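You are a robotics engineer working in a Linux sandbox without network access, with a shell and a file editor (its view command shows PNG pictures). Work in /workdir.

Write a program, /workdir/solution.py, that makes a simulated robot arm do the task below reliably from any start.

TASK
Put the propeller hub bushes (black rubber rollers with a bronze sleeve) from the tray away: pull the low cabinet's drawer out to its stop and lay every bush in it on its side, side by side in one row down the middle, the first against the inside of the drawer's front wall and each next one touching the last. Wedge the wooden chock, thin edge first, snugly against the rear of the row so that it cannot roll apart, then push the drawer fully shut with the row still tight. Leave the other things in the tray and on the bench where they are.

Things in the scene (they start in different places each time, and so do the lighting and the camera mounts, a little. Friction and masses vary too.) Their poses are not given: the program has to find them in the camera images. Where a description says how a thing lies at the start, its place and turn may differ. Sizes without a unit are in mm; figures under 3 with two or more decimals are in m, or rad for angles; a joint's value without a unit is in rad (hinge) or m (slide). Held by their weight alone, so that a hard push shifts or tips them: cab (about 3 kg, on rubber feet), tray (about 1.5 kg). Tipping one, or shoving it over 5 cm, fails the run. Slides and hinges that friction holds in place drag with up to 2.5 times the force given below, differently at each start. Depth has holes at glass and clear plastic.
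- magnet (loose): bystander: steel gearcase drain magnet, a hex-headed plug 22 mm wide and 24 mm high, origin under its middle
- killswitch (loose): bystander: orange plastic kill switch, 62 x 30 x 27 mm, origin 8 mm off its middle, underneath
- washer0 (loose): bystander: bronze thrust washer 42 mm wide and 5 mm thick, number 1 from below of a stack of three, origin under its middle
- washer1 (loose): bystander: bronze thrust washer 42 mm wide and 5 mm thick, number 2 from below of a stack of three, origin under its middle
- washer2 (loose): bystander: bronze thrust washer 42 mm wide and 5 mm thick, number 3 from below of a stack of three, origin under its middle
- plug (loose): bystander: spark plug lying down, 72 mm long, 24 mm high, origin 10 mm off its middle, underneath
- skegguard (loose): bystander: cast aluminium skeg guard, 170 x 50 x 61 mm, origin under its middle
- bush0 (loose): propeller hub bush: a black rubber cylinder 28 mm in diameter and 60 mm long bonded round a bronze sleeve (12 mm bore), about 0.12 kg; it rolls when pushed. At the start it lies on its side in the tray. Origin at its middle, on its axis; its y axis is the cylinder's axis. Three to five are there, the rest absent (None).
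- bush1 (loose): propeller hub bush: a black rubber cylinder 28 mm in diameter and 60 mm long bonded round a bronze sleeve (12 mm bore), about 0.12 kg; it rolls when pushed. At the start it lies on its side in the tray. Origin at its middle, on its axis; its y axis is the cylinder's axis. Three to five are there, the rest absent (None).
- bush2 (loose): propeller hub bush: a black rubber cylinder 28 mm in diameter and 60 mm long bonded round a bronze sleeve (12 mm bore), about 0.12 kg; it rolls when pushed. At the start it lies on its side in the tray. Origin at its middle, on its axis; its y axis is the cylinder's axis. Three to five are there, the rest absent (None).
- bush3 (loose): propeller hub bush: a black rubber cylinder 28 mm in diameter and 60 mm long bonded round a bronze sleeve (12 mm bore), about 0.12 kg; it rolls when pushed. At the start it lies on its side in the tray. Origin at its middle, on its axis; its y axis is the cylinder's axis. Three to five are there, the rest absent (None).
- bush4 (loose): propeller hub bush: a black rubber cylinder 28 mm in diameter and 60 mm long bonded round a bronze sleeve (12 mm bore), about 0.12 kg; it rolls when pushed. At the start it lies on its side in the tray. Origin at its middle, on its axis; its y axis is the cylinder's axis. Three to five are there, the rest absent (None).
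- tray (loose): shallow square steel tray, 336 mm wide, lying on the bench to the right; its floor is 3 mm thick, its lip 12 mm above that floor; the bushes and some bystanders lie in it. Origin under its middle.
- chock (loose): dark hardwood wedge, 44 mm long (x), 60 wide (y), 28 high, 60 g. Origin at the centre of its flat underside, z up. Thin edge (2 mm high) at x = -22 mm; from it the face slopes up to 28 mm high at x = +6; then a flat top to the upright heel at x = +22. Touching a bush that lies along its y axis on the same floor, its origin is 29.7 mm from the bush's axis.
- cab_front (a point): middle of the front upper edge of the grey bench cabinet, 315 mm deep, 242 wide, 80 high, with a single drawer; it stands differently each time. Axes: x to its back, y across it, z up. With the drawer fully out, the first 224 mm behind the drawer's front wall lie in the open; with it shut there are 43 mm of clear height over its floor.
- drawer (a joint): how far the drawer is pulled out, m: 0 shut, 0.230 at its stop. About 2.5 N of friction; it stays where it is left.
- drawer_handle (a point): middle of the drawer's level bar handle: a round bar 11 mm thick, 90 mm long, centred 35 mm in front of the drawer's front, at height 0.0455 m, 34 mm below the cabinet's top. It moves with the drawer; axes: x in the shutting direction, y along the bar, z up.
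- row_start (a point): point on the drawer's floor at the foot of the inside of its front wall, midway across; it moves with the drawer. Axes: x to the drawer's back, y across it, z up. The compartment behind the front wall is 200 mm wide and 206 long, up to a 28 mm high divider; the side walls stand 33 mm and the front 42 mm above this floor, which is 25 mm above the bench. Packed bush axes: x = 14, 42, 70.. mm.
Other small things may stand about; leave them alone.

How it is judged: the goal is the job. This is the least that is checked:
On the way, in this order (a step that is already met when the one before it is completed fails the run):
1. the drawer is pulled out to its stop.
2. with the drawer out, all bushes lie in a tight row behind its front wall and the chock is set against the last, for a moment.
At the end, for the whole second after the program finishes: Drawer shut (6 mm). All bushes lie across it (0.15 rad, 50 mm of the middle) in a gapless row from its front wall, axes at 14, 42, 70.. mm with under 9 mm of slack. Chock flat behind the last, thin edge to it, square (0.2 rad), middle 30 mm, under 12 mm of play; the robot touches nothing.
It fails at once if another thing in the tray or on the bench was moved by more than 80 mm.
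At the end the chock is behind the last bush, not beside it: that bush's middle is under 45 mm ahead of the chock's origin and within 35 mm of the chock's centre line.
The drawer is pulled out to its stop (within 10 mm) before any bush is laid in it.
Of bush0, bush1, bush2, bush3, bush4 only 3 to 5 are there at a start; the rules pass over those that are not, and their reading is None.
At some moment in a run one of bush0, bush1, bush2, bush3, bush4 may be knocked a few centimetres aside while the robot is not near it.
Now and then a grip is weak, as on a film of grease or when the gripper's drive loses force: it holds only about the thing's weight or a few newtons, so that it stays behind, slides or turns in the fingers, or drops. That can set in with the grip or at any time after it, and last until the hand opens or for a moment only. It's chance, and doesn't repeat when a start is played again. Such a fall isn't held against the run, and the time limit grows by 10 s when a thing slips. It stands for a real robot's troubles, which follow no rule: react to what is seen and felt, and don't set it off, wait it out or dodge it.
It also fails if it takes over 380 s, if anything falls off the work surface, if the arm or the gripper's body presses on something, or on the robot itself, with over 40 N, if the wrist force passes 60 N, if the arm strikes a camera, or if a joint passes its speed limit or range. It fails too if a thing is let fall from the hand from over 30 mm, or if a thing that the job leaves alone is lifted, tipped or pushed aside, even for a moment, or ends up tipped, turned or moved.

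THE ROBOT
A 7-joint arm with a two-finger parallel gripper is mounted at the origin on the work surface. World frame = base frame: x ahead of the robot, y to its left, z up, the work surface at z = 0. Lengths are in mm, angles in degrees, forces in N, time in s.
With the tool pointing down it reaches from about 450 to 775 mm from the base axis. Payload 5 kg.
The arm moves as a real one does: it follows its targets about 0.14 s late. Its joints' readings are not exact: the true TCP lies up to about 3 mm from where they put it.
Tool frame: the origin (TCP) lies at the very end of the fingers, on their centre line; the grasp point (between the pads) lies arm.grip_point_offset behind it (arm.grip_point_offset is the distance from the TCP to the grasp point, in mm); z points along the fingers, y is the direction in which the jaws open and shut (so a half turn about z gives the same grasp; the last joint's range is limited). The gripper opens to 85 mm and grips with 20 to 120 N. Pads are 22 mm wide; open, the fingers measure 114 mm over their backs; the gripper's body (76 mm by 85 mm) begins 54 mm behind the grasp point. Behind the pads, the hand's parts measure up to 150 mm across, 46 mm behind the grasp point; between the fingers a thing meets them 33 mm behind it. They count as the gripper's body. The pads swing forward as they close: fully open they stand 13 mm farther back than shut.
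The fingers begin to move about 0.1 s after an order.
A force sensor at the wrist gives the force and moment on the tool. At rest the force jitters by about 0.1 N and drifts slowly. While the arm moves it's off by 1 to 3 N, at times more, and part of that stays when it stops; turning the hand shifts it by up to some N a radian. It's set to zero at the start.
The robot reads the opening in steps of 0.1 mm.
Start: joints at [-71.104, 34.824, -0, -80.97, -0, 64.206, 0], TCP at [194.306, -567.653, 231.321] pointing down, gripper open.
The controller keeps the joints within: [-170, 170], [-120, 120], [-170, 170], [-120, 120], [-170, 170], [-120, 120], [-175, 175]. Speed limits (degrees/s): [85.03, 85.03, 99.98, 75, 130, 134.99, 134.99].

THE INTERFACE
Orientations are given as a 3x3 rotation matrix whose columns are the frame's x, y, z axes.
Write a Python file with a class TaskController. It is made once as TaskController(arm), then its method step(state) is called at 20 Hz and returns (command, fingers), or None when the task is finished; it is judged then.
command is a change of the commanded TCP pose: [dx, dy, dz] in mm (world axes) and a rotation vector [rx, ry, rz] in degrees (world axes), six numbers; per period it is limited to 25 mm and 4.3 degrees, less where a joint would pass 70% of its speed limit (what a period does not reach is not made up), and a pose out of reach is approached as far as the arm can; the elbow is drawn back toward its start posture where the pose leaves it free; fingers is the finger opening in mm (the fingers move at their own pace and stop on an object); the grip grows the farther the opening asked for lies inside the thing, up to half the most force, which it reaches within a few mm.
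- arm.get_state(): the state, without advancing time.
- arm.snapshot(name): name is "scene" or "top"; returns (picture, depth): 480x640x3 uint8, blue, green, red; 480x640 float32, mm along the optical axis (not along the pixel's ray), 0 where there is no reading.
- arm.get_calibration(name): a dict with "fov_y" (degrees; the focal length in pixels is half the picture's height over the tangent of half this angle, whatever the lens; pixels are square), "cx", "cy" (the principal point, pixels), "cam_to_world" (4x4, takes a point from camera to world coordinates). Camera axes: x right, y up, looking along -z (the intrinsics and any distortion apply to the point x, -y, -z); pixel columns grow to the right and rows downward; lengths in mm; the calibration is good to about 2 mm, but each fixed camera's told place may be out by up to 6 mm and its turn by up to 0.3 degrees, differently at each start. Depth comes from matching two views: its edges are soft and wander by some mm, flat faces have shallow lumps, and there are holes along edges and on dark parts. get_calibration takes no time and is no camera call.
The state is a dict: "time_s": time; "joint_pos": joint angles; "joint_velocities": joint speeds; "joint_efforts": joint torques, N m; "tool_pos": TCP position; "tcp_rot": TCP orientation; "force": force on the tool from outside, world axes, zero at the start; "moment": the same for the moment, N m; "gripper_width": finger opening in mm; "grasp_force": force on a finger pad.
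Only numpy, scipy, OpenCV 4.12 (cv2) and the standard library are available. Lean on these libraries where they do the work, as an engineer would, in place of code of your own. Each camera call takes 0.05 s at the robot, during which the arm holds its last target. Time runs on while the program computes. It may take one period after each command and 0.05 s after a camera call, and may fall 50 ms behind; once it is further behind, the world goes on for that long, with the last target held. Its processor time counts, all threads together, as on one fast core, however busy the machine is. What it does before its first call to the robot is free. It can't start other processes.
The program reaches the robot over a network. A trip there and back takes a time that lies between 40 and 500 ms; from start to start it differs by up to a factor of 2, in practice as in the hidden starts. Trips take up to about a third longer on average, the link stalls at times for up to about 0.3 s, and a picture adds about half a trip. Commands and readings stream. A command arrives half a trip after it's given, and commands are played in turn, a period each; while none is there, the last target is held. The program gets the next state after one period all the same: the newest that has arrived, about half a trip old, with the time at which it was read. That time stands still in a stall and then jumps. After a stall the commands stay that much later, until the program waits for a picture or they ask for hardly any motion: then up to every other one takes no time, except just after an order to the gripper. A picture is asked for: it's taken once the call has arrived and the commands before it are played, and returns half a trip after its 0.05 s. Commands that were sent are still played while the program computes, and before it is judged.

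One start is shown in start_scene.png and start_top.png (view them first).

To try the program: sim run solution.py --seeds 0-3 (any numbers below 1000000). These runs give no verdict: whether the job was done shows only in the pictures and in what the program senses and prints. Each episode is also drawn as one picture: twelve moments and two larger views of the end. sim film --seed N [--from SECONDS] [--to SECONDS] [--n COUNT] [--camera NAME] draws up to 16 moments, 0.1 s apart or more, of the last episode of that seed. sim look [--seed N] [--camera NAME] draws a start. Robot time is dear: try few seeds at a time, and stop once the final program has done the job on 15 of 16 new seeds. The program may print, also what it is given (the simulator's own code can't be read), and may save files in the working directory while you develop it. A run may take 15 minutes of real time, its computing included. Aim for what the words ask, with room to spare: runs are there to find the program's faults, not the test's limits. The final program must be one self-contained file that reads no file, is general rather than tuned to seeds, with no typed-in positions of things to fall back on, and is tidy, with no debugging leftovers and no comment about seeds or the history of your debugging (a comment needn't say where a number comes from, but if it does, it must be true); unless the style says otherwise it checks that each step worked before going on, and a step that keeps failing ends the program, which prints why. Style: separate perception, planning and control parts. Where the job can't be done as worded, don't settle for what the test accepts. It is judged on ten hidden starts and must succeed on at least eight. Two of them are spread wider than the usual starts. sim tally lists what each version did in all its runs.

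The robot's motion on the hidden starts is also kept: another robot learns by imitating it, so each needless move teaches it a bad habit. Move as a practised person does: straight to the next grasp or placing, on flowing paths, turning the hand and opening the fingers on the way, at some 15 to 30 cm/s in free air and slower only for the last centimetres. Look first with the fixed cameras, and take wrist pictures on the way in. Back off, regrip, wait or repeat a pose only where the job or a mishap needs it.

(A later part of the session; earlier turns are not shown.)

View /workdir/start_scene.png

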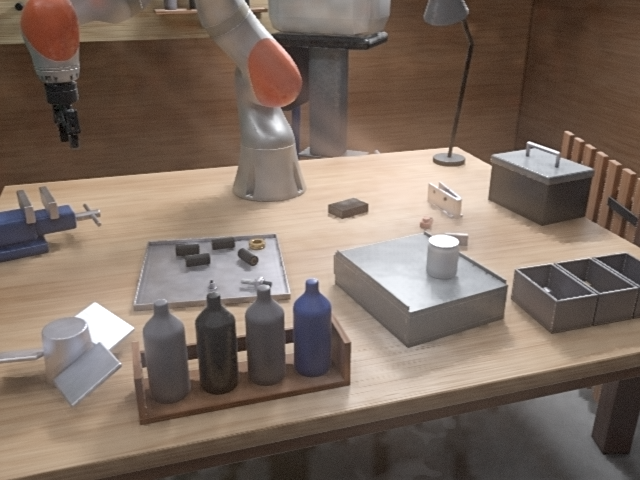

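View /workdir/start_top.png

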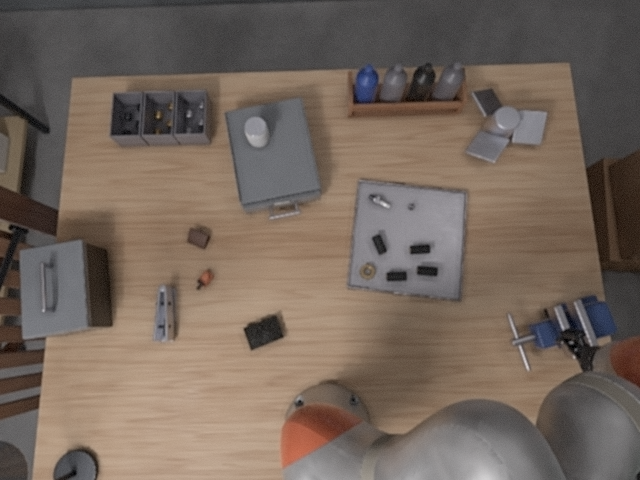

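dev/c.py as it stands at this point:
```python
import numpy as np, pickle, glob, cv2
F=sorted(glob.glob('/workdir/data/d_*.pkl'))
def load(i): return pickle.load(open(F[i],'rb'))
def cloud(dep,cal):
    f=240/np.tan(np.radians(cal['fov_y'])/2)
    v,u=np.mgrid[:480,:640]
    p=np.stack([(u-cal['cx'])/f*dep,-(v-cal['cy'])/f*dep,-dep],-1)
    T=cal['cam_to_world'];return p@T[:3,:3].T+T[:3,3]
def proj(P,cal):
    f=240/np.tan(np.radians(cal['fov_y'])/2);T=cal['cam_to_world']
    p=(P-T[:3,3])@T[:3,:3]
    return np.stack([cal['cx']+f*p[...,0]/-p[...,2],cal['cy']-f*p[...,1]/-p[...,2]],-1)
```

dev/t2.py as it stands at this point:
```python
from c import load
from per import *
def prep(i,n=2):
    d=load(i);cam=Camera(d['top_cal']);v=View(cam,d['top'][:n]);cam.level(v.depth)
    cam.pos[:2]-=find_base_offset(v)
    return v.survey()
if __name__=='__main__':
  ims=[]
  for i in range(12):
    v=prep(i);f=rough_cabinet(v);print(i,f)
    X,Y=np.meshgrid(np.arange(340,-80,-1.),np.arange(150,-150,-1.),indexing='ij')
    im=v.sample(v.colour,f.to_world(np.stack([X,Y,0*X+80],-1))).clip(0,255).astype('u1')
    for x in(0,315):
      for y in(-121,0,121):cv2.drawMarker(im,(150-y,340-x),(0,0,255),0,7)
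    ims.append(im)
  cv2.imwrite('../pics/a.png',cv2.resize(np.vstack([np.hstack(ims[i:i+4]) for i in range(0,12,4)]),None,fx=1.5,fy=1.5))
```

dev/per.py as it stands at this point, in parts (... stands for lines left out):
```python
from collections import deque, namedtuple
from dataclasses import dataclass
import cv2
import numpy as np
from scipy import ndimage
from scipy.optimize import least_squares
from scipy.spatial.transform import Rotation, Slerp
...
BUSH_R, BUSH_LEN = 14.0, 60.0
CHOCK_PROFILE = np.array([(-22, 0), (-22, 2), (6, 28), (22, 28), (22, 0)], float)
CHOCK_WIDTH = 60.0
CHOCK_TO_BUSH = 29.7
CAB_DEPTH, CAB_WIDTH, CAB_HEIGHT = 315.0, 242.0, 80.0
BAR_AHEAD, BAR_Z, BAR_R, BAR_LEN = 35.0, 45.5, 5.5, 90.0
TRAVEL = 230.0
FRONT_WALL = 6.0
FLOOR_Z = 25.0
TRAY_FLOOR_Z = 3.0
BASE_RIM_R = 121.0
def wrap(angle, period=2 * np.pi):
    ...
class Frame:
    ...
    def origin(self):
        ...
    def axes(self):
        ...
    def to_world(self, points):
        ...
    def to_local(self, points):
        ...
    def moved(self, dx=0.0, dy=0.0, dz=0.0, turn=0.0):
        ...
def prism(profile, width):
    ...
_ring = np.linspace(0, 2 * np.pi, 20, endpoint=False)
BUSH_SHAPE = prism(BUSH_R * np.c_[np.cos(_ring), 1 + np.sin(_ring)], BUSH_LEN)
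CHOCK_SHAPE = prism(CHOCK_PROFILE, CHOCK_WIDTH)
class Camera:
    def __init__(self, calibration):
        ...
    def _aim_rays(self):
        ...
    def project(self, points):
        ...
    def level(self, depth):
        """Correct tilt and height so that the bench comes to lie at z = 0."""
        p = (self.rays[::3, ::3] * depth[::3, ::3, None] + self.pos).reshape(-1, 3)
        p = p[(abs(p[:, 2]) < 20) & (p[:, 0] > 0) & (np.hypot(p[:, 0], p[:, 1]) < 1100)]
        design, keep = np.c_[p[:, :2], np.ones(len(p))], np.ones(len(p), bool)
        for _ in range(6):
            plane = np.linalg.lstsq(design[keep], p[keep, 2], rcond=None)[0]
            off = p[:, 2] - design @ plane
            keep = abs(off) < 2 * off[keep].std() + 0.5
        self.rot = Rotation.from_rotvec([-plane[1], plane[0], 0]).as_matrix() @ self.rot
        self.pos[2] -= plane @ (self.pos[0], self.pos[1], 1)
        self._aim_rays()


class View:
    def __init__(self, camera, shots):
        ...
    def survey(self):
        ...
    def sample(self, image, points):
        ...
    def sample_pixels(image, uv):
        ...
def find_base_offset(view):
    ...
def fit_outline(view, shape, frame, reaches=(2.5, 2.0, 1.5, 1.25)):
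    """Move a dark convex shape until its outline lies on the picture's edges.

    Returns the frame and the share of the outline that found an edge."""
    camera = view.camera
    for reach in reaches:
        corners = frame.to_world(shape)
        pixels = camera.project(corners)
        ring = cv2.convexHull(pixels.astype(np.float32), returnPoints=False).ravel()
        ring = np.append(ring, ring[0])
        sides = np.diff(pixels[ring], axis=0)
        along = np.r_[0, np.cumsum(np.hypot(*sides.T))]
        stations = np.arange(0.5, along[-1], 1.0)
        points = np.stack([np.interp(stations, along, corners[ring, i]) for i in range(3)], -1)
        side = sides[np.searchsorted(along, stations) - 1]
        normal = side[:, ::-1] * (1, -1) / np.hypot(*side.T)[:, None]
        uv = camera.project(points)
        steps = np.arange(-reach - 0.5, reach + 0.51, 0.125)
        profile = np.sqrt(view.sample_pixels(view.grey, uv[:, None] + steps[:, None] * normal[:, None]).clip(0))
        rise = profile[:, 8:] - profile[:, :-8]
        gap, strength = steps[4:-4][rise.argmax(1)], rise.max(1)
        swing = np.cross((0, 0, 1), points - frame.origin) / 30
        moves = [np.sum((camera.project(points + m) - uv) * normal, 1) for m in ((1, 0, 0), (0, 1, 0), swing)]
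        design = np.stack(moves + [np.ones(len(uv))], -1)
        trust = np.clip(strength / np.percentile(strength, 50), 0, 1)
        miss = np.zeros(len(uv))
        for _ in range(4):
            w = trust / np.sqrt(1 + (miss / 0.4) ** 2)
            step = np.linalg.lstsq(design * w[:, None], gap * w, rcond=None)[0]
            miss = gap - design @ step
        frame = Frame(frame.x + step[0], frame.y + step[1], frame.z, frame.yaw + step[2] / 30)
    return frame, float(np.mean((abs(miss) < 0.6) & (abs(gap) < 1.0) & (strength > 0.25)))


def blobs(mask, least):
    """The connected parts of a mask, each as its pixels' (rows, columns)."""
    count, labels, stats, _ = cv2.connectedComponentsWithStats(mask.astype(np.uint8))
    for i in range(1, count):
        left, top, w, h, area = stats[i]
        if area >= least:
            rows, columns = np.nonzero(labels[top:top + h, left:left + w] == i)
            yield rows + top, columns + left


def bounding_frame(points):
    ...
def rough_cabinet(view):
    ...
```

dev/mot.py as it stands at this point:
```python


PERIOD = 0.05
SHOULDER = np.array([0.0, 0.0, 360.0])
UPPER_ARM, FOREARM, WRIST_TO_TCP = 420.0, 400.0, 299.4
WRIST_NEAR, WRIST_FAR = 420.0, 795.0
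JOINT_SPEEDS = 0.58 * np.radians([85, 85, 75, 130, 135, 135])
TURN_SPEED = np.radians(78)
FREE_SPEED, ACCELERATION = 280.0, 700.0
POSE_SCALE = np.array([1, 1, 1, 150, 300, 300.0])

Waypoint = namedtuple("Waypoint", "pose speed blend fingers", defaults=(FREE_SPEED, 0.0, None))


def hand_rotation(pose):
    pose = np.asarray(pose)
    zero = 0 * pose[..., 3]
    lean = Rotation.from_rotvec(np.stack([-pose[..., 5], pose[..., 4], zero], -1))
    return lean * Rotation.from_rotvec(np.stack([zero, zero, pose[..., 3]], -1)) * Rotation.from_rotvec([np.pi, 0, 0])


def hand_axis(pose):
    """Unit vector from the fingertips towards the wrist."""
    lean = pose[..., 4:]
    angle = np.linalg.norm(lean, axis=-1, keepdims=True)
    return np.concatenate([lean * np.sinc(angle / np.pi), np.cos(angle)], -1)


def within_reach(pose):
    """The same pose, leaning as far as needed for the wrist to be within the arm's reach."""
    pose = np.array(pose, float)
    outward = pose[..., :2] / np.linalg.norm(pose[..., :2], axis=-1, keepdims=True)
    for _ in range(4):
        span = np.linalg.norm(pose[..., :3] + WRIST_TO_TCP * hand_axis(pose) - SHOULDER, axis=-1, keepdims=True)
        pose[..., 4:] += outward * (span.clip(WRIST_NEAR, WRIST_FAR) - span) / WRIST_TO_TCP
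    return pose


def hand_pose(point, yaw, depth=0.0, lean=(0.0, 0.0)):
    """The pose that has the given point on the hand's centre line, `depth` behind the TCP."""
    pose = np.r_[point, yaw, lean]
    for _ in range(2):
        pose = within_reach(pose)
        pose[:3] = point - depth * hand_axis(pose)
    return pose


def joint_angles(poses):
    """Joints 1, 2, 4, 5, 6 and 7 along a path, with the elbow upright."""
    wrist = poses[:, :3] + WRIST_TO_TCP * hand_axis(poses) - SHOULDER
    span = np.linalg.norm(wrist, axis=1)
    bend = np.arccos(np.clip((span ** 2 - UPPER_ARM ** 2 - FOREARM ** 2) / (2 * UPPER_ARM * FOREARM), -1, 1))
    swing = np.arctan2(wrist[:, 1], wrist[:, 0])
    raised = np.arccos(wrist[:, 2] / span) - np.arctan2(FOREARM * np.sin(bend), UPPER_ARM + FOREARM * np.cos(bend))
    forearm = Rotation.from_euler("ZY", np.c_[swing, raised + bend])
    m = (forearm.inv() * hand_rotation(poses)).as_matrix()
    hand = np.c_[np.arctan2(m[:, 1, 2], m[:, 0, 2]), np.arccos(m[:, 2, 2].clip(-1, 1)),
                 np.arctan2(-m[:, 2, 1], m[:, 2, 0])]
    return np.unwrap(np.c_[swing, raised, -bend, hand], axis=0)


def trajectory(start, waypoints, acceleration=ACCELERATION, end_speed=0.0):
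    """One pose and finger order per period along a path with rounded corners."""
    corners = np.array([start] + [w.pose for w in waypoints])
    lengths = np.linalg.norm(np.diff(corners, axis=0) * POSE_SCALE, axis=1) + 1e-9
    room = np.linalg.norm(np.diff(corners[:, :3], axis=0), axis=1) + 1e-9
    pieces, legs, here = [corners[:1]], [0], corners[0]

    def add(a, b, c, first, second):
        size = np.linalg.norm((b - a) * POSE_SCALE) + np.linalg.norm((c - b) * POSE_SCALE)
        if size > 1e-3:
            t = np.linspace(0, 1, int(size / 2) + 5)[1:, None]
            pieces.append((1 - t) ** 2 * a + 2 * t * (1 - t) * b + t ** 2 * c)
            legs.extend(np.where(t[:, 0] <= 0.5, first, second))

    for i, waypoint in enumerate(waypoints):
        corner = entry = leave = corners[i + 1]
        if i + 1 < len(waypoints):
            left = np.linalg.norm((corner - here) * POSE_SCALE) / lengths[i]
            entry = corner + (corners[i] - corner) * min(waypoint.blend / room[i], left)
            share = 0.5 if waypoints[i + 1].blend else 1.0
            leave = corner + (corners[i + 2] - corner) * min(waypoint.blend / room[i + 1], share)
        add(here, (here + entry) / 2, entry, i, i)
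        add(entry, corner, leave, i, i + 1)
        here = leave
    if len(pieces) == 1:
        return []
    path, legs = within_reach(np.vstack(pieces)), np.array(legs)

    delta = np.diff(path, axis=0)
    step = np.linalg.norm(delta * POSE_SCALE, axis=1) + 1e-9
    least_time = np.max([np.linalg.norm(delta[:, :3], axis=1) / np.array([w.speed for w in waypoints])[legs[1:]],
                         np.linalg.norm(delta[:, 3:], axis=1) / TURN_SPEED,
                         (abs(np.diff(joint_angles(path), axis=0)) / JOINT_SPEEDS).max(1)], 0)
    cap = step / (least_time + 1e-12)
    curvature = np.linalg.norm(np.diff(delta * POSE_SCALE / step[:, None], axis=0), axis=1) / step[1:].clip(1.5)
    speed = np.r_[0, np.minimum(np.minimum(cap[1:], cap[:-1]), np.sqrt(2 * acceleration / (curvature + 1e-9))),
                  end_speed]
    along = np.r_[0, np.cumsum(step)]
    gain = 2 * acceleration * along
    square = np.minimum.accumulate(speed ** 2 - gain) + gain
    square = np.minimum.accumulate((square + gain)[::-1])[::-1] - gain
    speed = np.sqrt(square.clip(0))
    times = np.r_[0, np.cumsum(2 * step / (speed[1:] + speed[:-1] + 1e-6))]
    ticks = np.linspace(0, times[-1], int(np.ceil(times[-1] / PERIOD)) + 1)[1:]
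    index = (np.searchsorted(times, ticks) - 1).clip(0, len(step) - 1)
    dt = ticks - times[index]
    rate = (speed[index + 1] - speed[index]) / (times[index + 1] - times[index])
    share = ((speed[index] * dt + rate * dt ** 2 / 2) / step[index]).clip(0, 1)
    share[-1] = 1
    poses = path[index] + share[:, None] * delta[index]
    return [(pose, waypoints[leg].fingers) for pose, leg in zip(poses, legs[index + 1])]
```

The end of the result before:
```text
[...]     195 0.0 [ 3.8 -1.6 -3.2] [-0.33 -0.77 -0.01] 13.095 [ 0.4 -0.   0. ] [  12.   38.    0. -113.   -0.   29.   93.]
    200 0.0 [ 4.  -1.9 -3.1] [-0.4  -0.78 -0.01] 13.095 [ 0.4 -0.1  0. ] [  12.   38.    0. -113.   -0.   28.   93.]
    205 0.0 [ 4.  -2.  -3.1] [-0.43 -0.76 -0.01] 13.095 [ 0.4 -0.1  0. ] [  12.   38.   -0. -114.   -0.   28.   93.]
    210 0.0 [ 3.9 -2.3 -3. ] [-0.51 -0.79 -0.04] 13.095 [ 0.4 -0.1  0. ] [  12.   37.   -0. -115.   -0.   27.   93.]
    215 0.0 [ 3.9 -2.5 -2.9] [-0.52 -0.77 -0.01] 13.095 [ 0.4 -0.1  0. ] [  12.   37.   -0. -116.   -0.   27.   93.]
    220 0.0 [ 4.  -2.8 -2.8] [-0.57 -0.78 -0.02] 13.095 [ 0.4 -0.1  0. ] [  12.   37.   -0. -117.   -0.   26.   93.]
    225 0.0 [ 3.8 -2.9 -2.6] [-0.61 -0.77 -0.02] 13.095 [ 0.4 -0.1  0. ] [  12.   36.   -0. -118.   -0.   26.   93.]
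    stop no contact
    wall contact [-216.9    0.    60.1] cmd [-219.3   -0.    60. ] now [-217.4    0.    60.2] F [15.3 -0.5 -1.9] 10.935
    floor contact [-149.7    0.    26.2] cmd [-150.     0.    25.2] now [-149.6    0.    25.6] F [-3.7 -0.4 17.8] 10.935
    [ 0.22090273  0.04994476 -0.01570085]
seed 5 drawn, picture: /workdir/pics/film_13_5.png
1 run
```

```bash
cd /workdir/dev; cat > t3.py <<'E'
import pickle
from per import *
from c import load
log,shots,(rot,pos),c=pickle.load(open('../data/ex1.pkl','rb'))
cab=Frame(c[0],c[1],0,c[2]);print(cab)
for t,p,f,st in log:
    if t in('hook','pull','stop') and (t!='hook' or p[2]<60): print(t,round(st['time_s'],2),cab.to_local(p[:3]).round(1),cab.to_local(st['tool_pos']).round(1),(st['force']@cab.axes).round(1),round(st['gripper_width'],1),round(st['grasp_force'],1))
cv2.imwrite('../pics/a.png',np.vstack([np.hstack([s[k][0] for s in shots[1:]]) for k in (1,2)]))
E
python3 t3.py | awk 'NR<75&&NR%2==1 || NR>=75&&NR%2==0'
```

View /workdir/pics/a.png

```text
Frame(x=np.float64(679.6524901735352), y=np.float64(125.95110449089599), z=0, yaw=np.float64(0.1461077418834995))
hook 26.53 [-43.7  85.   22. ] [-41.6  85.   21.8] [-20.3  -0.6  10.1] 10.9 0.0
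hook 26.63 [-54.1  85.   22. ] [-41.6  85.   21.8] [-20.3  -0.6  10. ] 10.9 0.0
hook 26.73 [-63.6  85.   22. ] [-41.7  85.1  21.8] [-10.9  -0.1   5.1] 10.9 0.0
hook 26.83 [-65.   85.   26.9] [-44.2  85.   22. ] [ 1.4 -0.3 -0.1] 10.9 0.0
hook 26.93 [-65.   85.   39.6] [-52.4  85.   22. ] [ 0.2 -0.1  0.7] 10.9 0.0
hook 27.03 [-65.   85.   59.3] [-60.3  85.   22.5] [-0.4 -0.1 -1.5] 10.9 0.0
hook 28.43 [-42.    0.   56.4] [-42.    0.1  69.3] [ 0.6 -0.5  0.1] 24.0 0.0
hook 28.53 [-42.    0.   52.4] [-42.    0.   65.4] [-0.3  0.  -0. ] 24.0 0.0
hook 28.63 [-42.    0.   48.4] [-42.    0.   61.4] [-0.5  0.1 -0.1] 24.0 0.0
hook 28.73 [-42.   -0.   44.4] [-42.    0.   57.4] [-1.1 -0.2 -0.1] 24.0 0.0
hook 28.83 [-42.    0.   40.4] [-42.    0.   53.4] [-0.4 -0.1 -0.1] 24.0 0.0
hook 28.93 [-42.   0.  38.] [-42.    0.   49.4] [-0.6 -0.3  0.1] 24.0 0.0
hook 29.03 [-42.   0.  38.] [-42.    0.   45.4] [-0.4 -0.  -0.1] 24.0 0.0
hook 29.13 [-42.   0.  38.] [-42.    0.   41.5] [-0.1 -0.2 -0.7] 24.0 0.0
hook 29.23 [-42.   0.  38.] [-42.1  -0.   39.1] [-0.   0.2 -0.3] 23.5 0.0
hook 29.33 [-42.   0.  38.] [-41.7  -0.   38.5] [3.2 0.  4.4] 13.2 2.1
hook 29.43 [-42.   0.  38.] [-41.5   0.   38.4] [ 2.8 -0.   3.6] 13.1 1.7
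pull 29.53 [-45.4   0.   38. ] [-41.5   0.   38.3] [ 3.  -0.1  3.7] 13.1 1.7
pull 29.63 [-55.3   0.   38. ] [-41.5   0.   38.3] [ 2.9 -0.1  3.8] 13.1 1.7
pull 29.73 [-67.2   0.   38. ] [-41.8   0.   38.3] [ 4.3 -0.2  3.2] 13.1 2.2
pull 29.83 [-79.2   0.   38. ] [-45.3  -0.   38.3] [ 4.7 -0.6  2.5] 13.1 2.3
pull 29.93 [-91.1  -0.   38. ] [-53.4  -0.1  38.3] [ 4.4 -1.5  3. ] 13.1 2.3
pull 30.03 [-103.1    0.    38. ] [-64.2  -0.1  38.3] [ 4.3 -2.8  3.3] 13.1 2.3
pull 30.13 [-115.   -0.   38.] [-75.8  -0.2  38.3] [ 4.2 -2.4  3.6] 13.1 2.2
pull 30.23 [-127.    0.   38.] [-87.6  -0.3  38.3] [ 4.2 -2.9  4.1] 13.1 2.2
pull 30.33 [-139.   -0.   38.] [-99.6  -0.3  38.3] [ 4.3 -2.9  4. ] 13.1 2.2
pull 30.43 [-150.9    0.    38. ] [-111.5   -0.3   38.2] [ 4.  -3.6  3.6] 13.1 2.2
pull 30.53 [-162.9   -0.    38. ] [-123.5   -0.3   38.2] [ 4.6 -3.3  3.1] 13.1 2.2
pull 30.63 [-174.8    0.    38. ] [-135.5   -0.3   38.2] [ 4.4 -2.5  3.3] 13.1 2.1
pull 30.73 [-186.8    0.    38. ] [-147.4   -0.3   38.2] [ 5.6 -2.6  2.7] 13.1 2.1
pull 30.83 [-198.7    0.    38. ] [-159.4   -0.3   38.2] [ 5.  -3.7  2.4] 13.1 2.1
pull 30.93 [-208.6   -0.    38. ] [-171.3   -0.3   38.2] [ 3.5 -4.   1.8] 13.1 2.1
pull 31.03 [-212.   -0.   38.] [-183.3   -0.3   38.2] [ 4.5 -4.1  2.1] 13.1 2.1
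stop 38.73 [-267.    -0.    39.5] [-2.666e+02 -1.000e-01  3.950e+01] [ 3.9 -3.  -2.6] 13.1 1.8
stop 38.83 [-267.    -0.    39.5] [-2.667e+02 -1.000e-01  3.950e+01] [ 3.9 -3.  -2.7] 13.1 1.8
stop 38.92 [-267.    -0.    39.5] [-2.667e+02 -1.000e-01  3.950e+01] [ 3.7 -2.9 -2.7] 13.1 1.8
stop 39.08 [-267.    -0.    39.5] [-2.667e+02 -1.000e-01  3.950e+01] [ 3.9 -3.1 -2.7] 13.1 1.8
stop 39.17 [-267.3   -0.    39.5] [-2.667e+02 -1.000e-01  3.950e+01] [ 3.9 -3.  -2.7] 13.1 1.8
stop 39.27 [-267.9   -0.    39.5] [-2.667e+02 -1.000e-01  3.950e+01] [ 3.8 -3.1 -2.6] 13.1 1.8
stop 39.38 [-268.5    0.    39.5] [-2.667e+02 -1.000e-01  3.950e+01] [ 4.3 -2.9 -2.6] 13.1 1.8
stop 39.48 [-269.1   -0.    39.5] [-2.671e+02 -1.000e-01  3.950e+01] [ 3.8 -3.1 -2.7] 13.1 1.8
stop 39.58 [-269.7   -0.    39.5] [-2.676e+02 -2.000e-01  3.950e+01] [ 4.  -3.  -2.4] 13.1 1.8
stop 39.67 [-270.3   -0.    39.5] [-2.682e+02 -2.000e-01  3.950e+01] [ 3.9 -2.7 -2.5] 13.1 1.8
stop 39.77 [-270.9   -0.    39.5] [-2.688e+02 -2.000e-01  3.950e+01] [ 3.8 -3.1 -2.8] 13.1 1.8
stop 39.88 [-271.5   -0.    39.5] [-2.694e+02 -2.000e-01  3.950e+01] [ 3.9 -3.1 -2.8] 13.1 1.8
stop 39.98 [-272.1   -0.    39.5] [-2.70e+02 -2.00e-01  3.95e+01] [ 3.9 -3.1 -2.4] 13.1 1.8
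stop 40.08 [-272.7   -0.    39.5] [-2.706e+02 -2.000e-01  3.950e+01] [ 5.5 -3.4 -3.2] 13.1 2.7
stop 40.17 [-273.3   -0.    39.5] [-2.708e+02 -2.000e-01  3.960e+01] [ 9.7 -3.6 -5.1] 13.1 4.6
stop 40.27 [-273.9   -0.    39.5] [-2.71e+02 -1.00e-01  3.97e+01] [12.2 -1.3 -6.6] 13.1 5.9
stop 40.38 [-274.5   -0.    39.5] [-271.5    0.    39.7] [12.2 -0.2 -6.8] 13.1 6.0
stop 40.48 [-275.1   -0.    39.5] [-272.1    0.    39.7] [12.3 -0.1 -7. ] 13.1 6.0
stop 40.58 [-275.7   -0.    39.5] [-272.7    0.    39.7] [12.1 -0.1 -6.9] 13.1 6.0
stop 40.67 [-276.3   -0.    39.5] [-273.3    0.    39.7] [12.5  0.2 -7. ] 13.1 6.0
stop 40.77 [-276.9   -0.    39.5] [-273.9    0.    39.7] [12.6 -0.1 -6.9] 13.1 6.0
stop 40.88 [-277.5   -0.    39.5] [-274.5    0.    39.7] [12.3 -0.2 -6.8] 13.1 6.0
stop 40.98 [-278.1   -0.    39.5] [-275.1    0.    39.7] [12.6 -0.3 -7. ] 13.1 6.0
stop 41.08 [-278.7   -0.    39.5] [-275.7    0.    39.7] [12.2  0.  -6.7] 13.1 6.0
stop 41.17 [-279.3   -0.    39.5] [-276.3    0.    39.7] [12.4  0.3 -7. ] 13.1 6.0
stop 41.27 [-279.9   -0.    39.5] [-276.9    0.    39.7] [12.7 -0.1 -7.1] 13.1 6.0
stop 41.38 [-280.5   -0.    39.5] [-277.5    0.    39.7] [12.2 -0.2 -6.7] 13.1 6.0
stop 41.48 [-281.1   -0.    39.5] [-278.1    0.    39.7] [12.4  0.3 -7.1] 13.1 6.0
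stop 41.58 [-281.7   -0.    39.5] [-278.7    0.    39.7] [12.5 -0.5 -7.1] 13.1 6.0
stop 41.67 [-280.    -0.    39.5] [-279.3    0.    39.7] [12.3  0.  -7.2] 13.1 6.0
stop 41.77 [-280.    -0.    39.5] [-279.9    0.    39.7] [12.3  0.2 -7. ] 13.1 6.0
stop 41.88 [-280.    -0.    39.5] [-280.     0.    39.7] [ 9.5 -0.1 -6.7] 13.1 4.8
stop 41.98 [-280.    -0.    39.5] [-280.2   -0.    39.5] [0.2 0.2 0. ] 20.0 0.0
stop 42.08 [-280.    -0.    39.5] [-279.9    0.    39.5] [ 0.3 -0.1  0. ] 20.0 0.0
```

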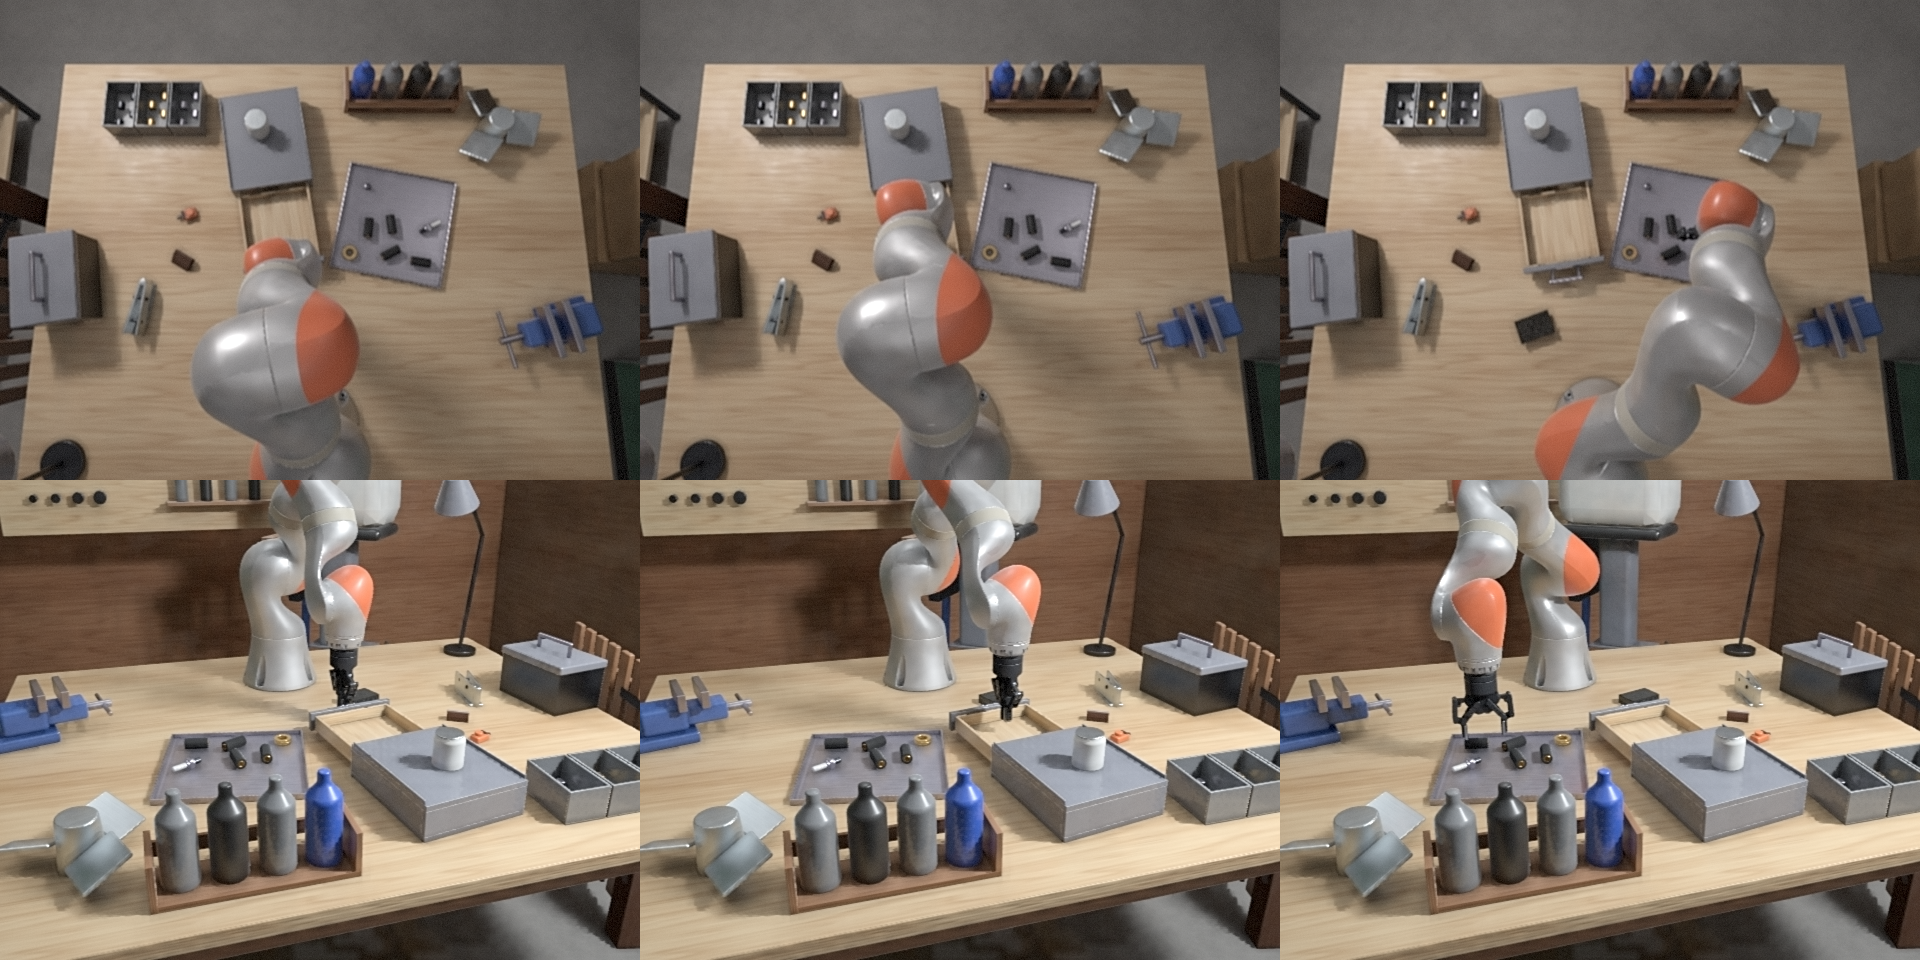

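```bash
cd /workdir/dev; cat > t4.py <<'E'
from t2 import *
ims=[]
for i in range(12):
    v=prep(i,3)
    u,w=v.camera.project(np.array([540,-290,0.])).astype(int)
    s=np.s_[w-72:w+72,u-75:u+75]
    z=cv2.GaussianBlur(v.points[...,2].astype('f4'),(0,0),.8)
    z=z-cv2.medianBlur((z*4+50).clip(0,255).astype('u1'),25)/4+12.5
    c=cv2.applyColorMap((z*255/25).clip(0,255).astype('u1'),cv2.COLORMAP_TURBO)
    ims.append(np.hstack([v.colour[s].astype('u1'),c[s]]))
    b=v.colour;sat=(b[...,2]-b[...,0])/b.sum(-1)
    m=(abs(v.height)<5)&(v.points[...,0]>100)
    print(i,np.median(v.grey[m]),np.percentile(v.grey[s],(1,2,3,50)).round(),np.percentile(sat[m],(5,30,50)).round(3),np.median(sat[w-20:w+20,u-20:u+20]))
cv2.imwrite('../pics/a.png',cv2.resize(np.vstack([np.hstack(ims[i:i+3]) for i in range(0,12,3)]),None,fx=2.2,fy=2.2))
E
python3 t4.py
```

View /workdir/pics/a.png

```text
0 122.63867 [ 33.  41.  58. 117.] [-0.014  0.113  0.119] -0.013831262
1 139.18466 [ 34.  38.  42. 120.] [-0.011  0.114  0.12 ] -0.012059839
2 135.69133 [ 33.  43.  55. 123.] [-0.009  0.103  0.109] -0.009251485
3 127.40201 [ 31.  36.  46. 108.] [-0.001  0.122  0.13 ] -0.0020100656
4 130.44499 [ 39.  57.  75. 125.] [-0.014  0.113  0.119] -0.014834199
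5 135.218 [ 35.  44.  55. 114.] [-0.003  0.11   0.115] -0.003407244
6 139.09018 [ 37.  44.  50. 115.] [-0.004  0.117  0.124] -0.003917735
7 130.853 [ 34.  46.  70. 123.] [-0.012  0.117  0.123] -0.012762071
8 127.081 [ 36.  49.  65. 117.] [-0.011  0.114  0.122] -0.011937564
9 122.014175 [ 45.  49.  57. 112.] [0.006 0.115 0.121] 0.0050025163
10 135.937 [ 39.  46.  57. 115.] [-0.014  0.119  0.125] -0.016682114
11 141.46967 [ 34.  41.  52. 128.] [-0.002  0.122  0.129] -0.0017451941
/workdir/dev/t4.py:11: RuntimeWarning: invalid value encountered in divide
  b=v.colour;sat=(b[...,2]-b[...,0])/b.sum(-1)
```

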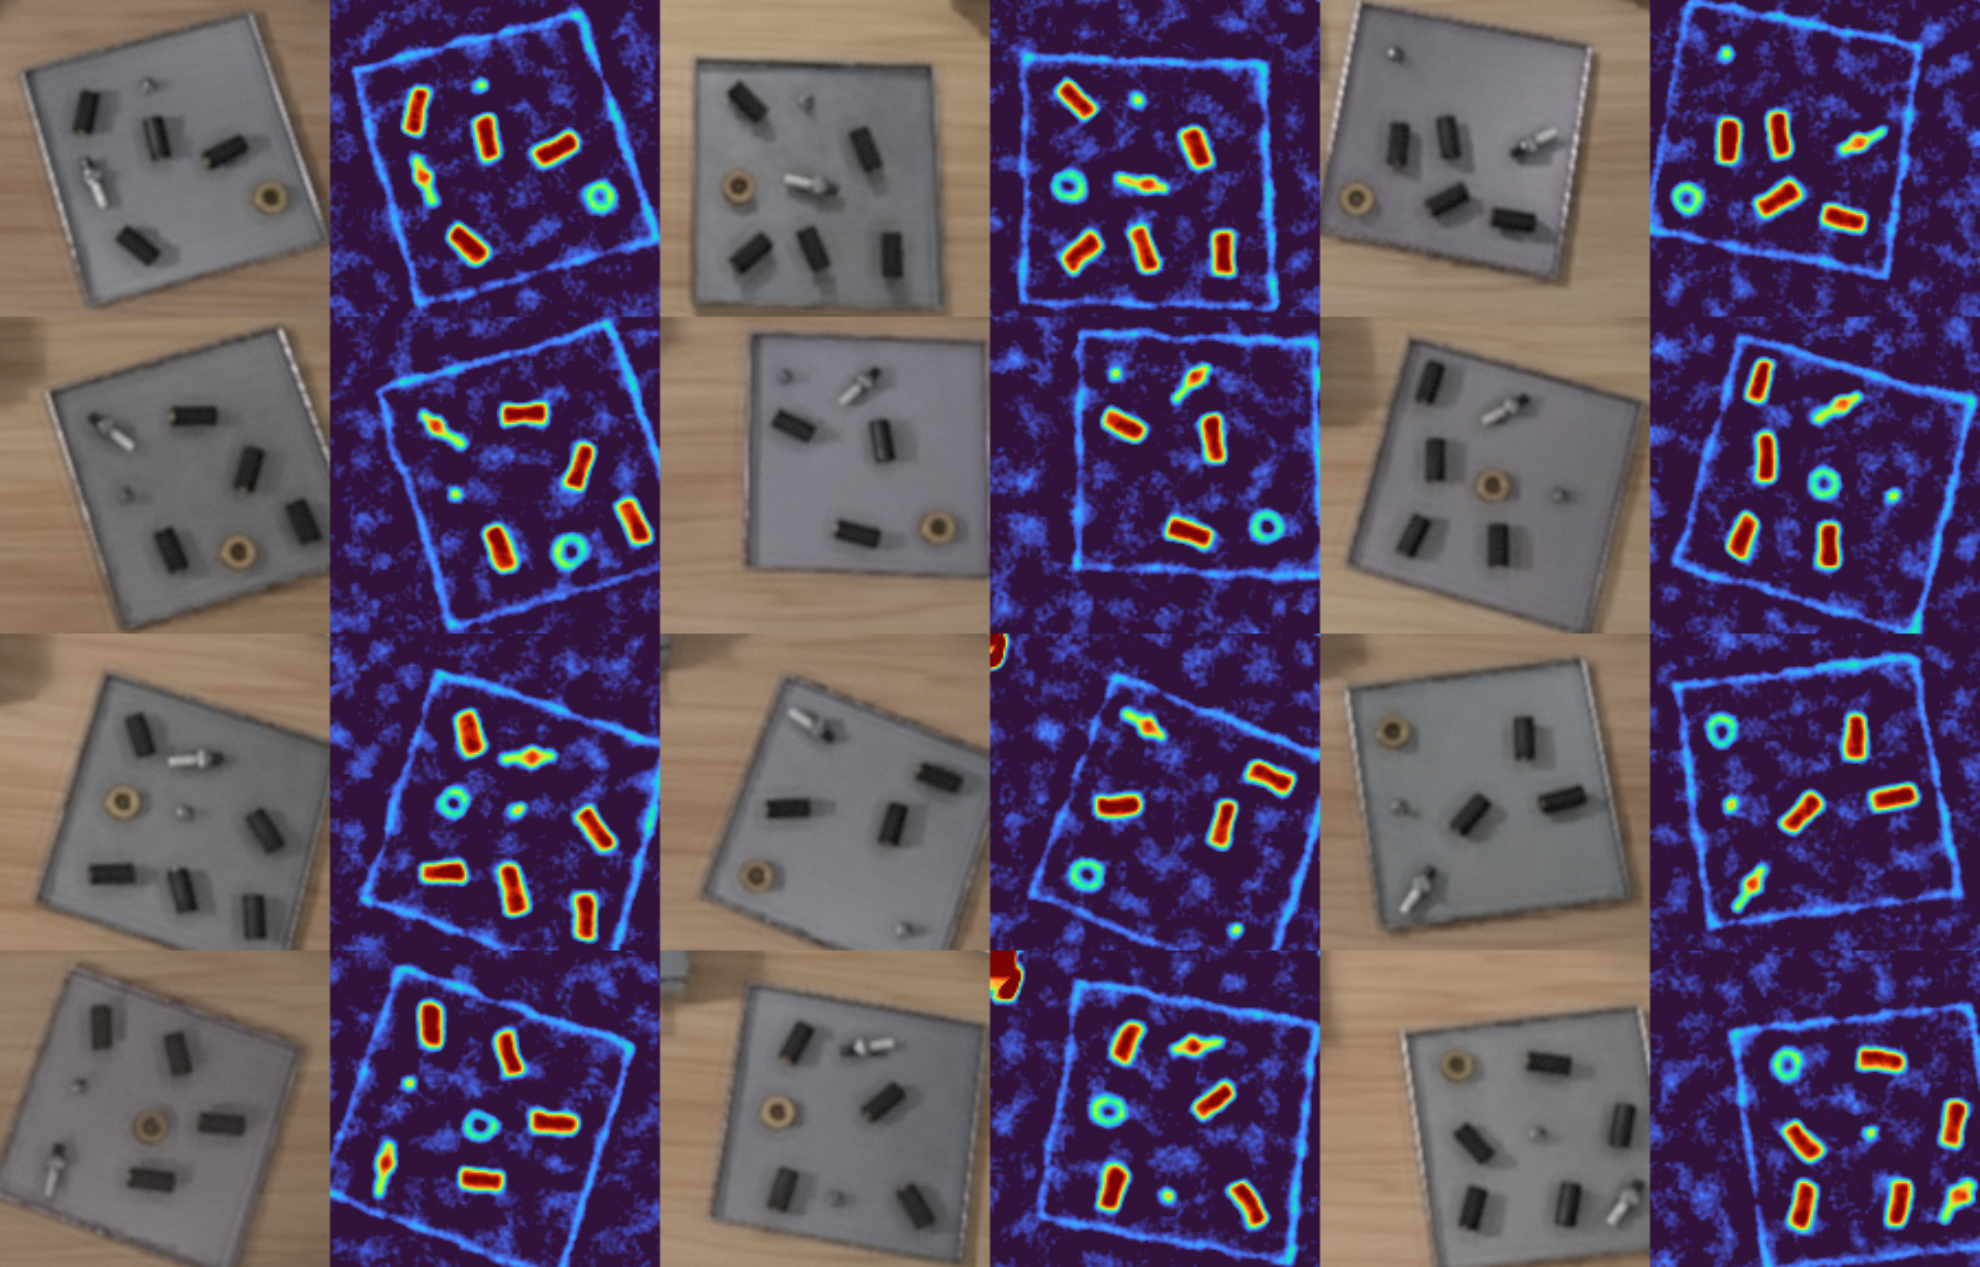

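```bash
cd /workdir; cat > solution.py <<'E'
"""Put the propeller hub bushes away in the cabinet's drawer, chock the row and shut the drawer.

Perception finds things with the top camera, planning chooses grasps and times paths, and control
plays the paths, feels for contact and runs the job.  Bushes and chock are held by their ends, so
the fingers never stand between two things that have to touch.  Pictures are taken while the fingers
open or close: with the arm in the drawer the tray is in view, and the other way round.

Lengths are in mm, angles in rad, forces in N.
"""
from collections import deque, namedtuple
from dataclasses import dataclass
from itertools import product

import cv2
import numpy as np
from scipy import ndimage
from scipy.optimize import least_squares
from scipy.spatial.transform import Rotation

cv2.setNumThreads(1)

# ======================================================================================
# Geometry
# ======================================================================================

BUSH_R, BUSH_LEN = 14.0, 60.0
CHOCK_PROFILE = np.array([(-22, 0), (-22, 2), (6, 28), (22, 28), (22, 0)], float)
CHOCK_WIDTH, CHOCK_TO_BUSH = 60.0, 29.7
TRAY_WIDTH, TRAY_FLOOR, TRAY_LIP = 336.0, 3.0, 15.0
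TOP_DEPTH, CAB_WIDTH, CAB_HEIGHT = 297.0, 242.0, 80.0    # the cabinet without the drawer's front
BAR_Z, BAR_R = 45.5, 5.5
BAR_TO_CABINET = 48.0       # from the bar to the top's front edge, with the drawer shut
BAR_TO_ROW = 52.0           # from the bar to the inside of the drawer's front wall
TRAVEL = 230.0
DRAWER_FLOOR, DRAWER_WIDTH, DRAWER_LENGTH = 25.0, 200.0, 206.0
BASE_RIM_R = 121.0          # the robot's foot
UP = np.array([0.0, 0.0, 1.0])


class JobFailed(Exception):
    """The job cannot go on; the message says why."""


def wrap(angle, period=2 * np.pi):
    return (angle + period / 2) % period - period / 2


def azimuth(point):
    return np.arctan2(point[1], point[0])


@dataclass(frozen=True)
class Frame:
    """A level frame.  A thing's frame lies under its middle, on whatever it rests on."""
    x: float
    y: float
    z: float
    yaw: float

    @property
    def origin(self):
        return np.array([self.x, self.y, self.z])

    @property
    def axes(self):
        c, s = np.cos(self.yaw), np.sin(self.yaw)
        return np.array([[c, -s, 0], [s, c, 0], [0, 0, 1]])

    def to_world(self, points):
        return np.asarray(points, float) @ self.axes.T + self.origin

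    def to_local(self, points):
        return (np.asarray(points, float) - self.origin) @ self.axes

    def moved(self, dx=0.0, dy=0.0, dz=0.0, turn=0.0):
        return Frame(*self.to_world([dx, dy, dz]), self.yaw + turn)

    def swung(self, angle):
        """This frame turned about the robot's base axis."""
        return Frame(*Frame(0, 0, 0, angle).to_world(self.origin), self.yaw + angle)

    def distance(self, other):
        return np.hypot(self.x - other.x, self.y - other.y)


def prism(profile, width):
    return np.array([(x, y, z) for x, z in profile for y in (-width / 2, width / 2)])


def grid(xs, ys, z):
    """Level points, shaped (len(xs), len(ys), 3)."""
    x, y = np.meshgrid(xs, ys, indexing="ij")
    return np.stack([x, y, np.full(x.shape, z)], -1)


def patch(x0, x1, y0, y1, z):
    """Points covering a level rectangle, which may be as thin as a line."""
    return grid(np.linspace(x0, x1, int((x1 - x0) / 4) + 2), np.linspace(y0, y1, int((y1 - y0) / 4) + 2),
                z).reshape(-1, 3)


def rim(x0, x1, y0, y1, z):
    return np.vstack([patch(x, x, y0, y1, z) for x in (x0, x1)] + [patch(x0, x1, y, y, z) for y in (y0, y1)])


RING = np.linspace(0, 2 * np.pi, 20, endpoint=False)
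BUSH_SHAPE = prism(BUSH_R * np.c_[np.cos(RING), 1 + np.sin(RING)], BUSH_LEN)
CHOCK_SHAPE = prism(CHOCK_PROFILE, CHOCK_WIDTH)

# As obstacles, things are points along their tops.
BUSH_TOP = patch(-BUSH_R, BUSH_R, -BUSH_LEN / 2, BUSH_LEN / 2, 2 * BUSH_R)
CHOCK_TOP = patch(-22, 22, -CHOCK_WIDTH / 2, CHOCK_WIDTH / 2, 28)
TRAY_TOP = rim(*np.array([-1, 1, -1, 1]) * (TRAY_WIDTH / 2 - 2), TRAY_LIP)
DRAWER_TOP = np.vstack([patch(0, TRAVEL, -112, -100, 33), patch(0, TRAVEL, 100, 112, 33),
                        patch(0, 0, -100, 100, 42), patch(-17, -5, -121, 121, 50),
                        patch(DRAWER_LENGTH, DRAWER_LENGTH, -100, 100, 28),
                        patch(-BAR_TO_ROW - BAR_R, -17, -45, 45, BAR_Z + BAR_R - DRAWER_FLOOR)])


# ======================================================================================
# Perception
# ======================================================================================

class Camera:
    """A fixed pinhole camera whose told pose can be corrected."""

    def __init__(self, calibration):
        self.focal = 240 / np.tan(np.radians(calibration["fov_y"]) / 2)
        self.centre = np.array([calibration["cx"], calibration["cy"]])
        pose = np.array(calibration["cam_to_world"], float)
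        self.rot, self.pos = pose[:3, :3], pose[:3, 3]
        v, u = np.mgrid[:480, :640]
        self._rays = np.float32(np.stack([u - self.centre[0], self.centre[1] - v,
                                          np.full(u.shape, -self.focal)], -1) / self.focal)

    def project(self, points):
        p = (points - self.pos) @ self.rot
        return self.centre + self.focal * p[..., :2] / p[..., 2:] * (-1, 1)

    def cloud(self, depth):
        return cv2.transform(self._rays * depth[..., None], np.c_[self.rot, self.pos])

    def level(self, depth):
        """Correct tilt and height so that the bench comes to lie at z = 0."""
        p = self.cloud(depth)[::3, ::3].reshape(-1, 3).astype(float)
        p = p[(abs(p[:, 2]) < 20) & (p[:, 0] > 0) & (np.hypot(p[:, 0], p[:, 1]) < 1100)]
        design, keep = np.c_[p[:, :2], np.ones(len(p))], np.ones(len(p), bool)
        for _ in range(6):
            plane = np.linalg.lstsq(design[keep], p[keep, 2], rcond=None)[0]
            off = p[:, 2] - design @ plane
            keep = abs(off) < 2 * off[keep].std() + 0.5
        self.rot = Rotation.from_rotvec([-plane[1], plane[0], 0]).as_matrix() @ self.rot
        self.pos[2] -= plane @ (self.pos[0], self.pos[1], 1)

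    def swing(self, angle):
        axes = Frame(0, 0, 0, angle).axes
        self.rot, self.pos = axes @ self.rot, axes @ self.pos


class View:
    """The mean of some pictures, with small depth holes filled."""

    def __init__(self, camera, shots):
        self.camera = camera
        colour = sum(np.float32(picture) for picture, _ in shots) / len(shots)
        self.grey = cv2.cvtColor(colour, cv2.COLOR_BGR2GRAY)
        blue, green, red = cv2.split(cv2.blur(colour, (2, 2)) if False else colour)
        self.warmth = (red - blue) / (blue + green + red + 1)    # about 0.12 on wood, 0 on grey
        readings = sum(np.float32(depth > 0) for _, depth in shots)
        self.depth = np.float32(sum(depth for _, depth in shots) / np.maximum(readings, 1))
        for size in (3, 9):
            weight = cv2.blur(np.float32(self.depth > 0), (size, size))
            hole = (self.depth == 0) & (weight > 0.01)
            self.depth[hole] = cv2.blur(self.depth, (size, size))[hole] / weight[hole]
        self.locate()

    def locate(self):
        """Work out each pixel's place from the camera's present pose."""
        self.points = self.camera.cloud(self.depth)
        self.height = cv2.medianBlur(np.ascontiguousarray(self.points[..., 2]), 3)

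    def sample(self, image, points):
        return self.sample_pixels(image, self.camera.project(points))

    @staticmethod
    def sample_pixels(image, uv, interpolation=cv2.INTER_LINEAR):
        uv = np.float32(uv)
        return cv2.remap(image, uv[..., 0], uv[..., 1], interpolation, borderMode=cv2.BORDER_REPLICATE)

    def outline_mask(self, points, margin):
        """The pixels within `margin` pixels of the convex outline of some points."""
        mask = np.zeros(self.grey.shape, np.uint8)
        hull = cv2.convexHull(np.rint(self.camera.project(points)).astype(np.int32))
        cv2.fillConvexPoly(mask, hull, 1)
        cv2.polylines(mask, [hull], True, 1, 2 * margin + 1)
        return mask > 0

    def hides(self, frame):
        """Whether the arm is in the way of a bush or chock at this place."""
        return self.sample(self.height, frame.to_world(grid(range(-20, 21, 5), range(-36, 37, 6), 14))).max() > 110


def blobs(mask, least):
    """The connected parts of a mask, each as its pixels' (rows, columns)."""
    count, labels, stats, _ = cv2.connectedComponentsWithStats(mask.astype(np.uint8))
    for i in range(1, count):
        left, top, width, height, area = stats[i]
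        if area >= least:
            rows, columns = np.nonzero(labels[top:top + height, left:left + width] == i)
            yield rows + top, columns + left


def opened(mask, size):
    return cv2.morphologyEx(np.uint8(mask), cv2.MORPH_OPEN, cv2.getStructuringElement(cv2.MORPH_ELLIPSE, (size, size)))


def bounding_frame(points):
    """The tightest rectangle round points: a frame with x along its long side, and both sides."""
    (x, y), (a, b), angle = cv2.minAreaRect(np.ascontiguousarray(points[:, :2], np.float32))
    return Frame(x, y, 0.0, wrap(np.radians(angle + 90 * (b > a)), np.pi)), max(a, b), min(a, b)


def find_base_offset(view):
    """Where the camera sees the robot's base axis, from the dark line round its foot."""
    angle, radius = np.radians(np.arange(-75, 76, 1.5)), np.arange(-25, 25, 0.5)
    out = np.stack([np.cos(angle), np.sin(angle), 0 * angle], -1)
    polar = np.log(view.sample(view.grey, (BASE_RIM_R + radius)[:, None, None] * out).clip(1))
    valley = ndimage.gaussian_filter(polar, (5, 1.5), order=(2, 0))
    valley = np.clip(valley, *np.percentile(valley, (3, 97)))
    shifts = np.array(list(product(np.arange(-10, 10.1, 0.5), repeat=2)))
    rows = np.rint((shifts @ out[:, :2].T - radius[0]) / 0.5).astype(int)
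    return shifts[valley[rows, np.arange(len(angle))].sum(1).argmax()]


def find_cabinet(view):
    """The frame under the middle of the top's front edge, x to the back."""
    for blob in blobs(opened(abs(view.height - CAB_HEIGHT) < 9, 9), 3000):
        frame, length, width = bounding_frame(view.points[blob])
        if abs(length - TOP_DEPTH) < 30 and abs(width - CAB_WIDTH) < 30:
            frame = frame.moved(turn=np.pi * (frame.axes[:, 0] @ frame.origin < 0))
            return refine_cabinet(view, frame.moved(-TOP_DEPTH / 2))
    raise JobFailed("the cabinet is not in view")


def refine_cabinet(view, frame):
    """Fit the top's edges: grey against wood at sides and back, a dark gap at the front."""
    along, across, offsets = np.arange(20, 280, 10.0), np.arange(-105, 106, 7.0), np.arange(-14, 14.1, 0.5)
    edges = [(grid(along, [CAB_WIDTH / 2], CAB_HEIGHT + 6), (0, 1, 0), view.warmth),
             (grid(along, [-CAB_WIDTH / 2], CAB_HEIGHT + 6), (0, -1, 0), view.warmth),
             (grid([TOP_DEPTH], across, CAB_HEIGHT), (1, 0, 0), view.warmth),
             (grid([0], across, CAB_HEIGHT), (-1, 0, 0), -view.grey)]
    design, gaps = [], []
    for points, (nx, ny, _), image in edges:
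        points = points.reshape(-1, 3)
        profile = view.sample(image, frame.to_world(points[:, None] + offsets[:, None] * (nx, ny, 0)))
        gaps.extend(offsets[ndimage.gaussian_filter(profile, (1, 4), order=(0, 1)).argmax(1)])
        design.extend((nx, ny, (x * ny - y * nx) / 100, abs(ny)) for x, y, _ in points)
    design = np.array(design)
    step = np.zeros(4)
    for loss in ("soft_l1", "cauchy"):
        step = least_squares(lambda s: design @ s - gaps, step, lambda s: design.copy(), loss=loss).x
    return frame.moved(step[0], step[1], turn=step[2] / 100)


def find_bar(view, cabinet):
    """How far the drawer is out, to a few mm, from the handle's bar."""
    p = cabinet.to_local(view.points[abs(view.height - BAR_Z) < 10])
    x = p[(abs(p[:, 1]) < 28) & (p[:, 0] < -30) & (p[:, 0] > -BAR_TO_CABINET - TRAVEL - 20), 0]
    if len(x) < 10:
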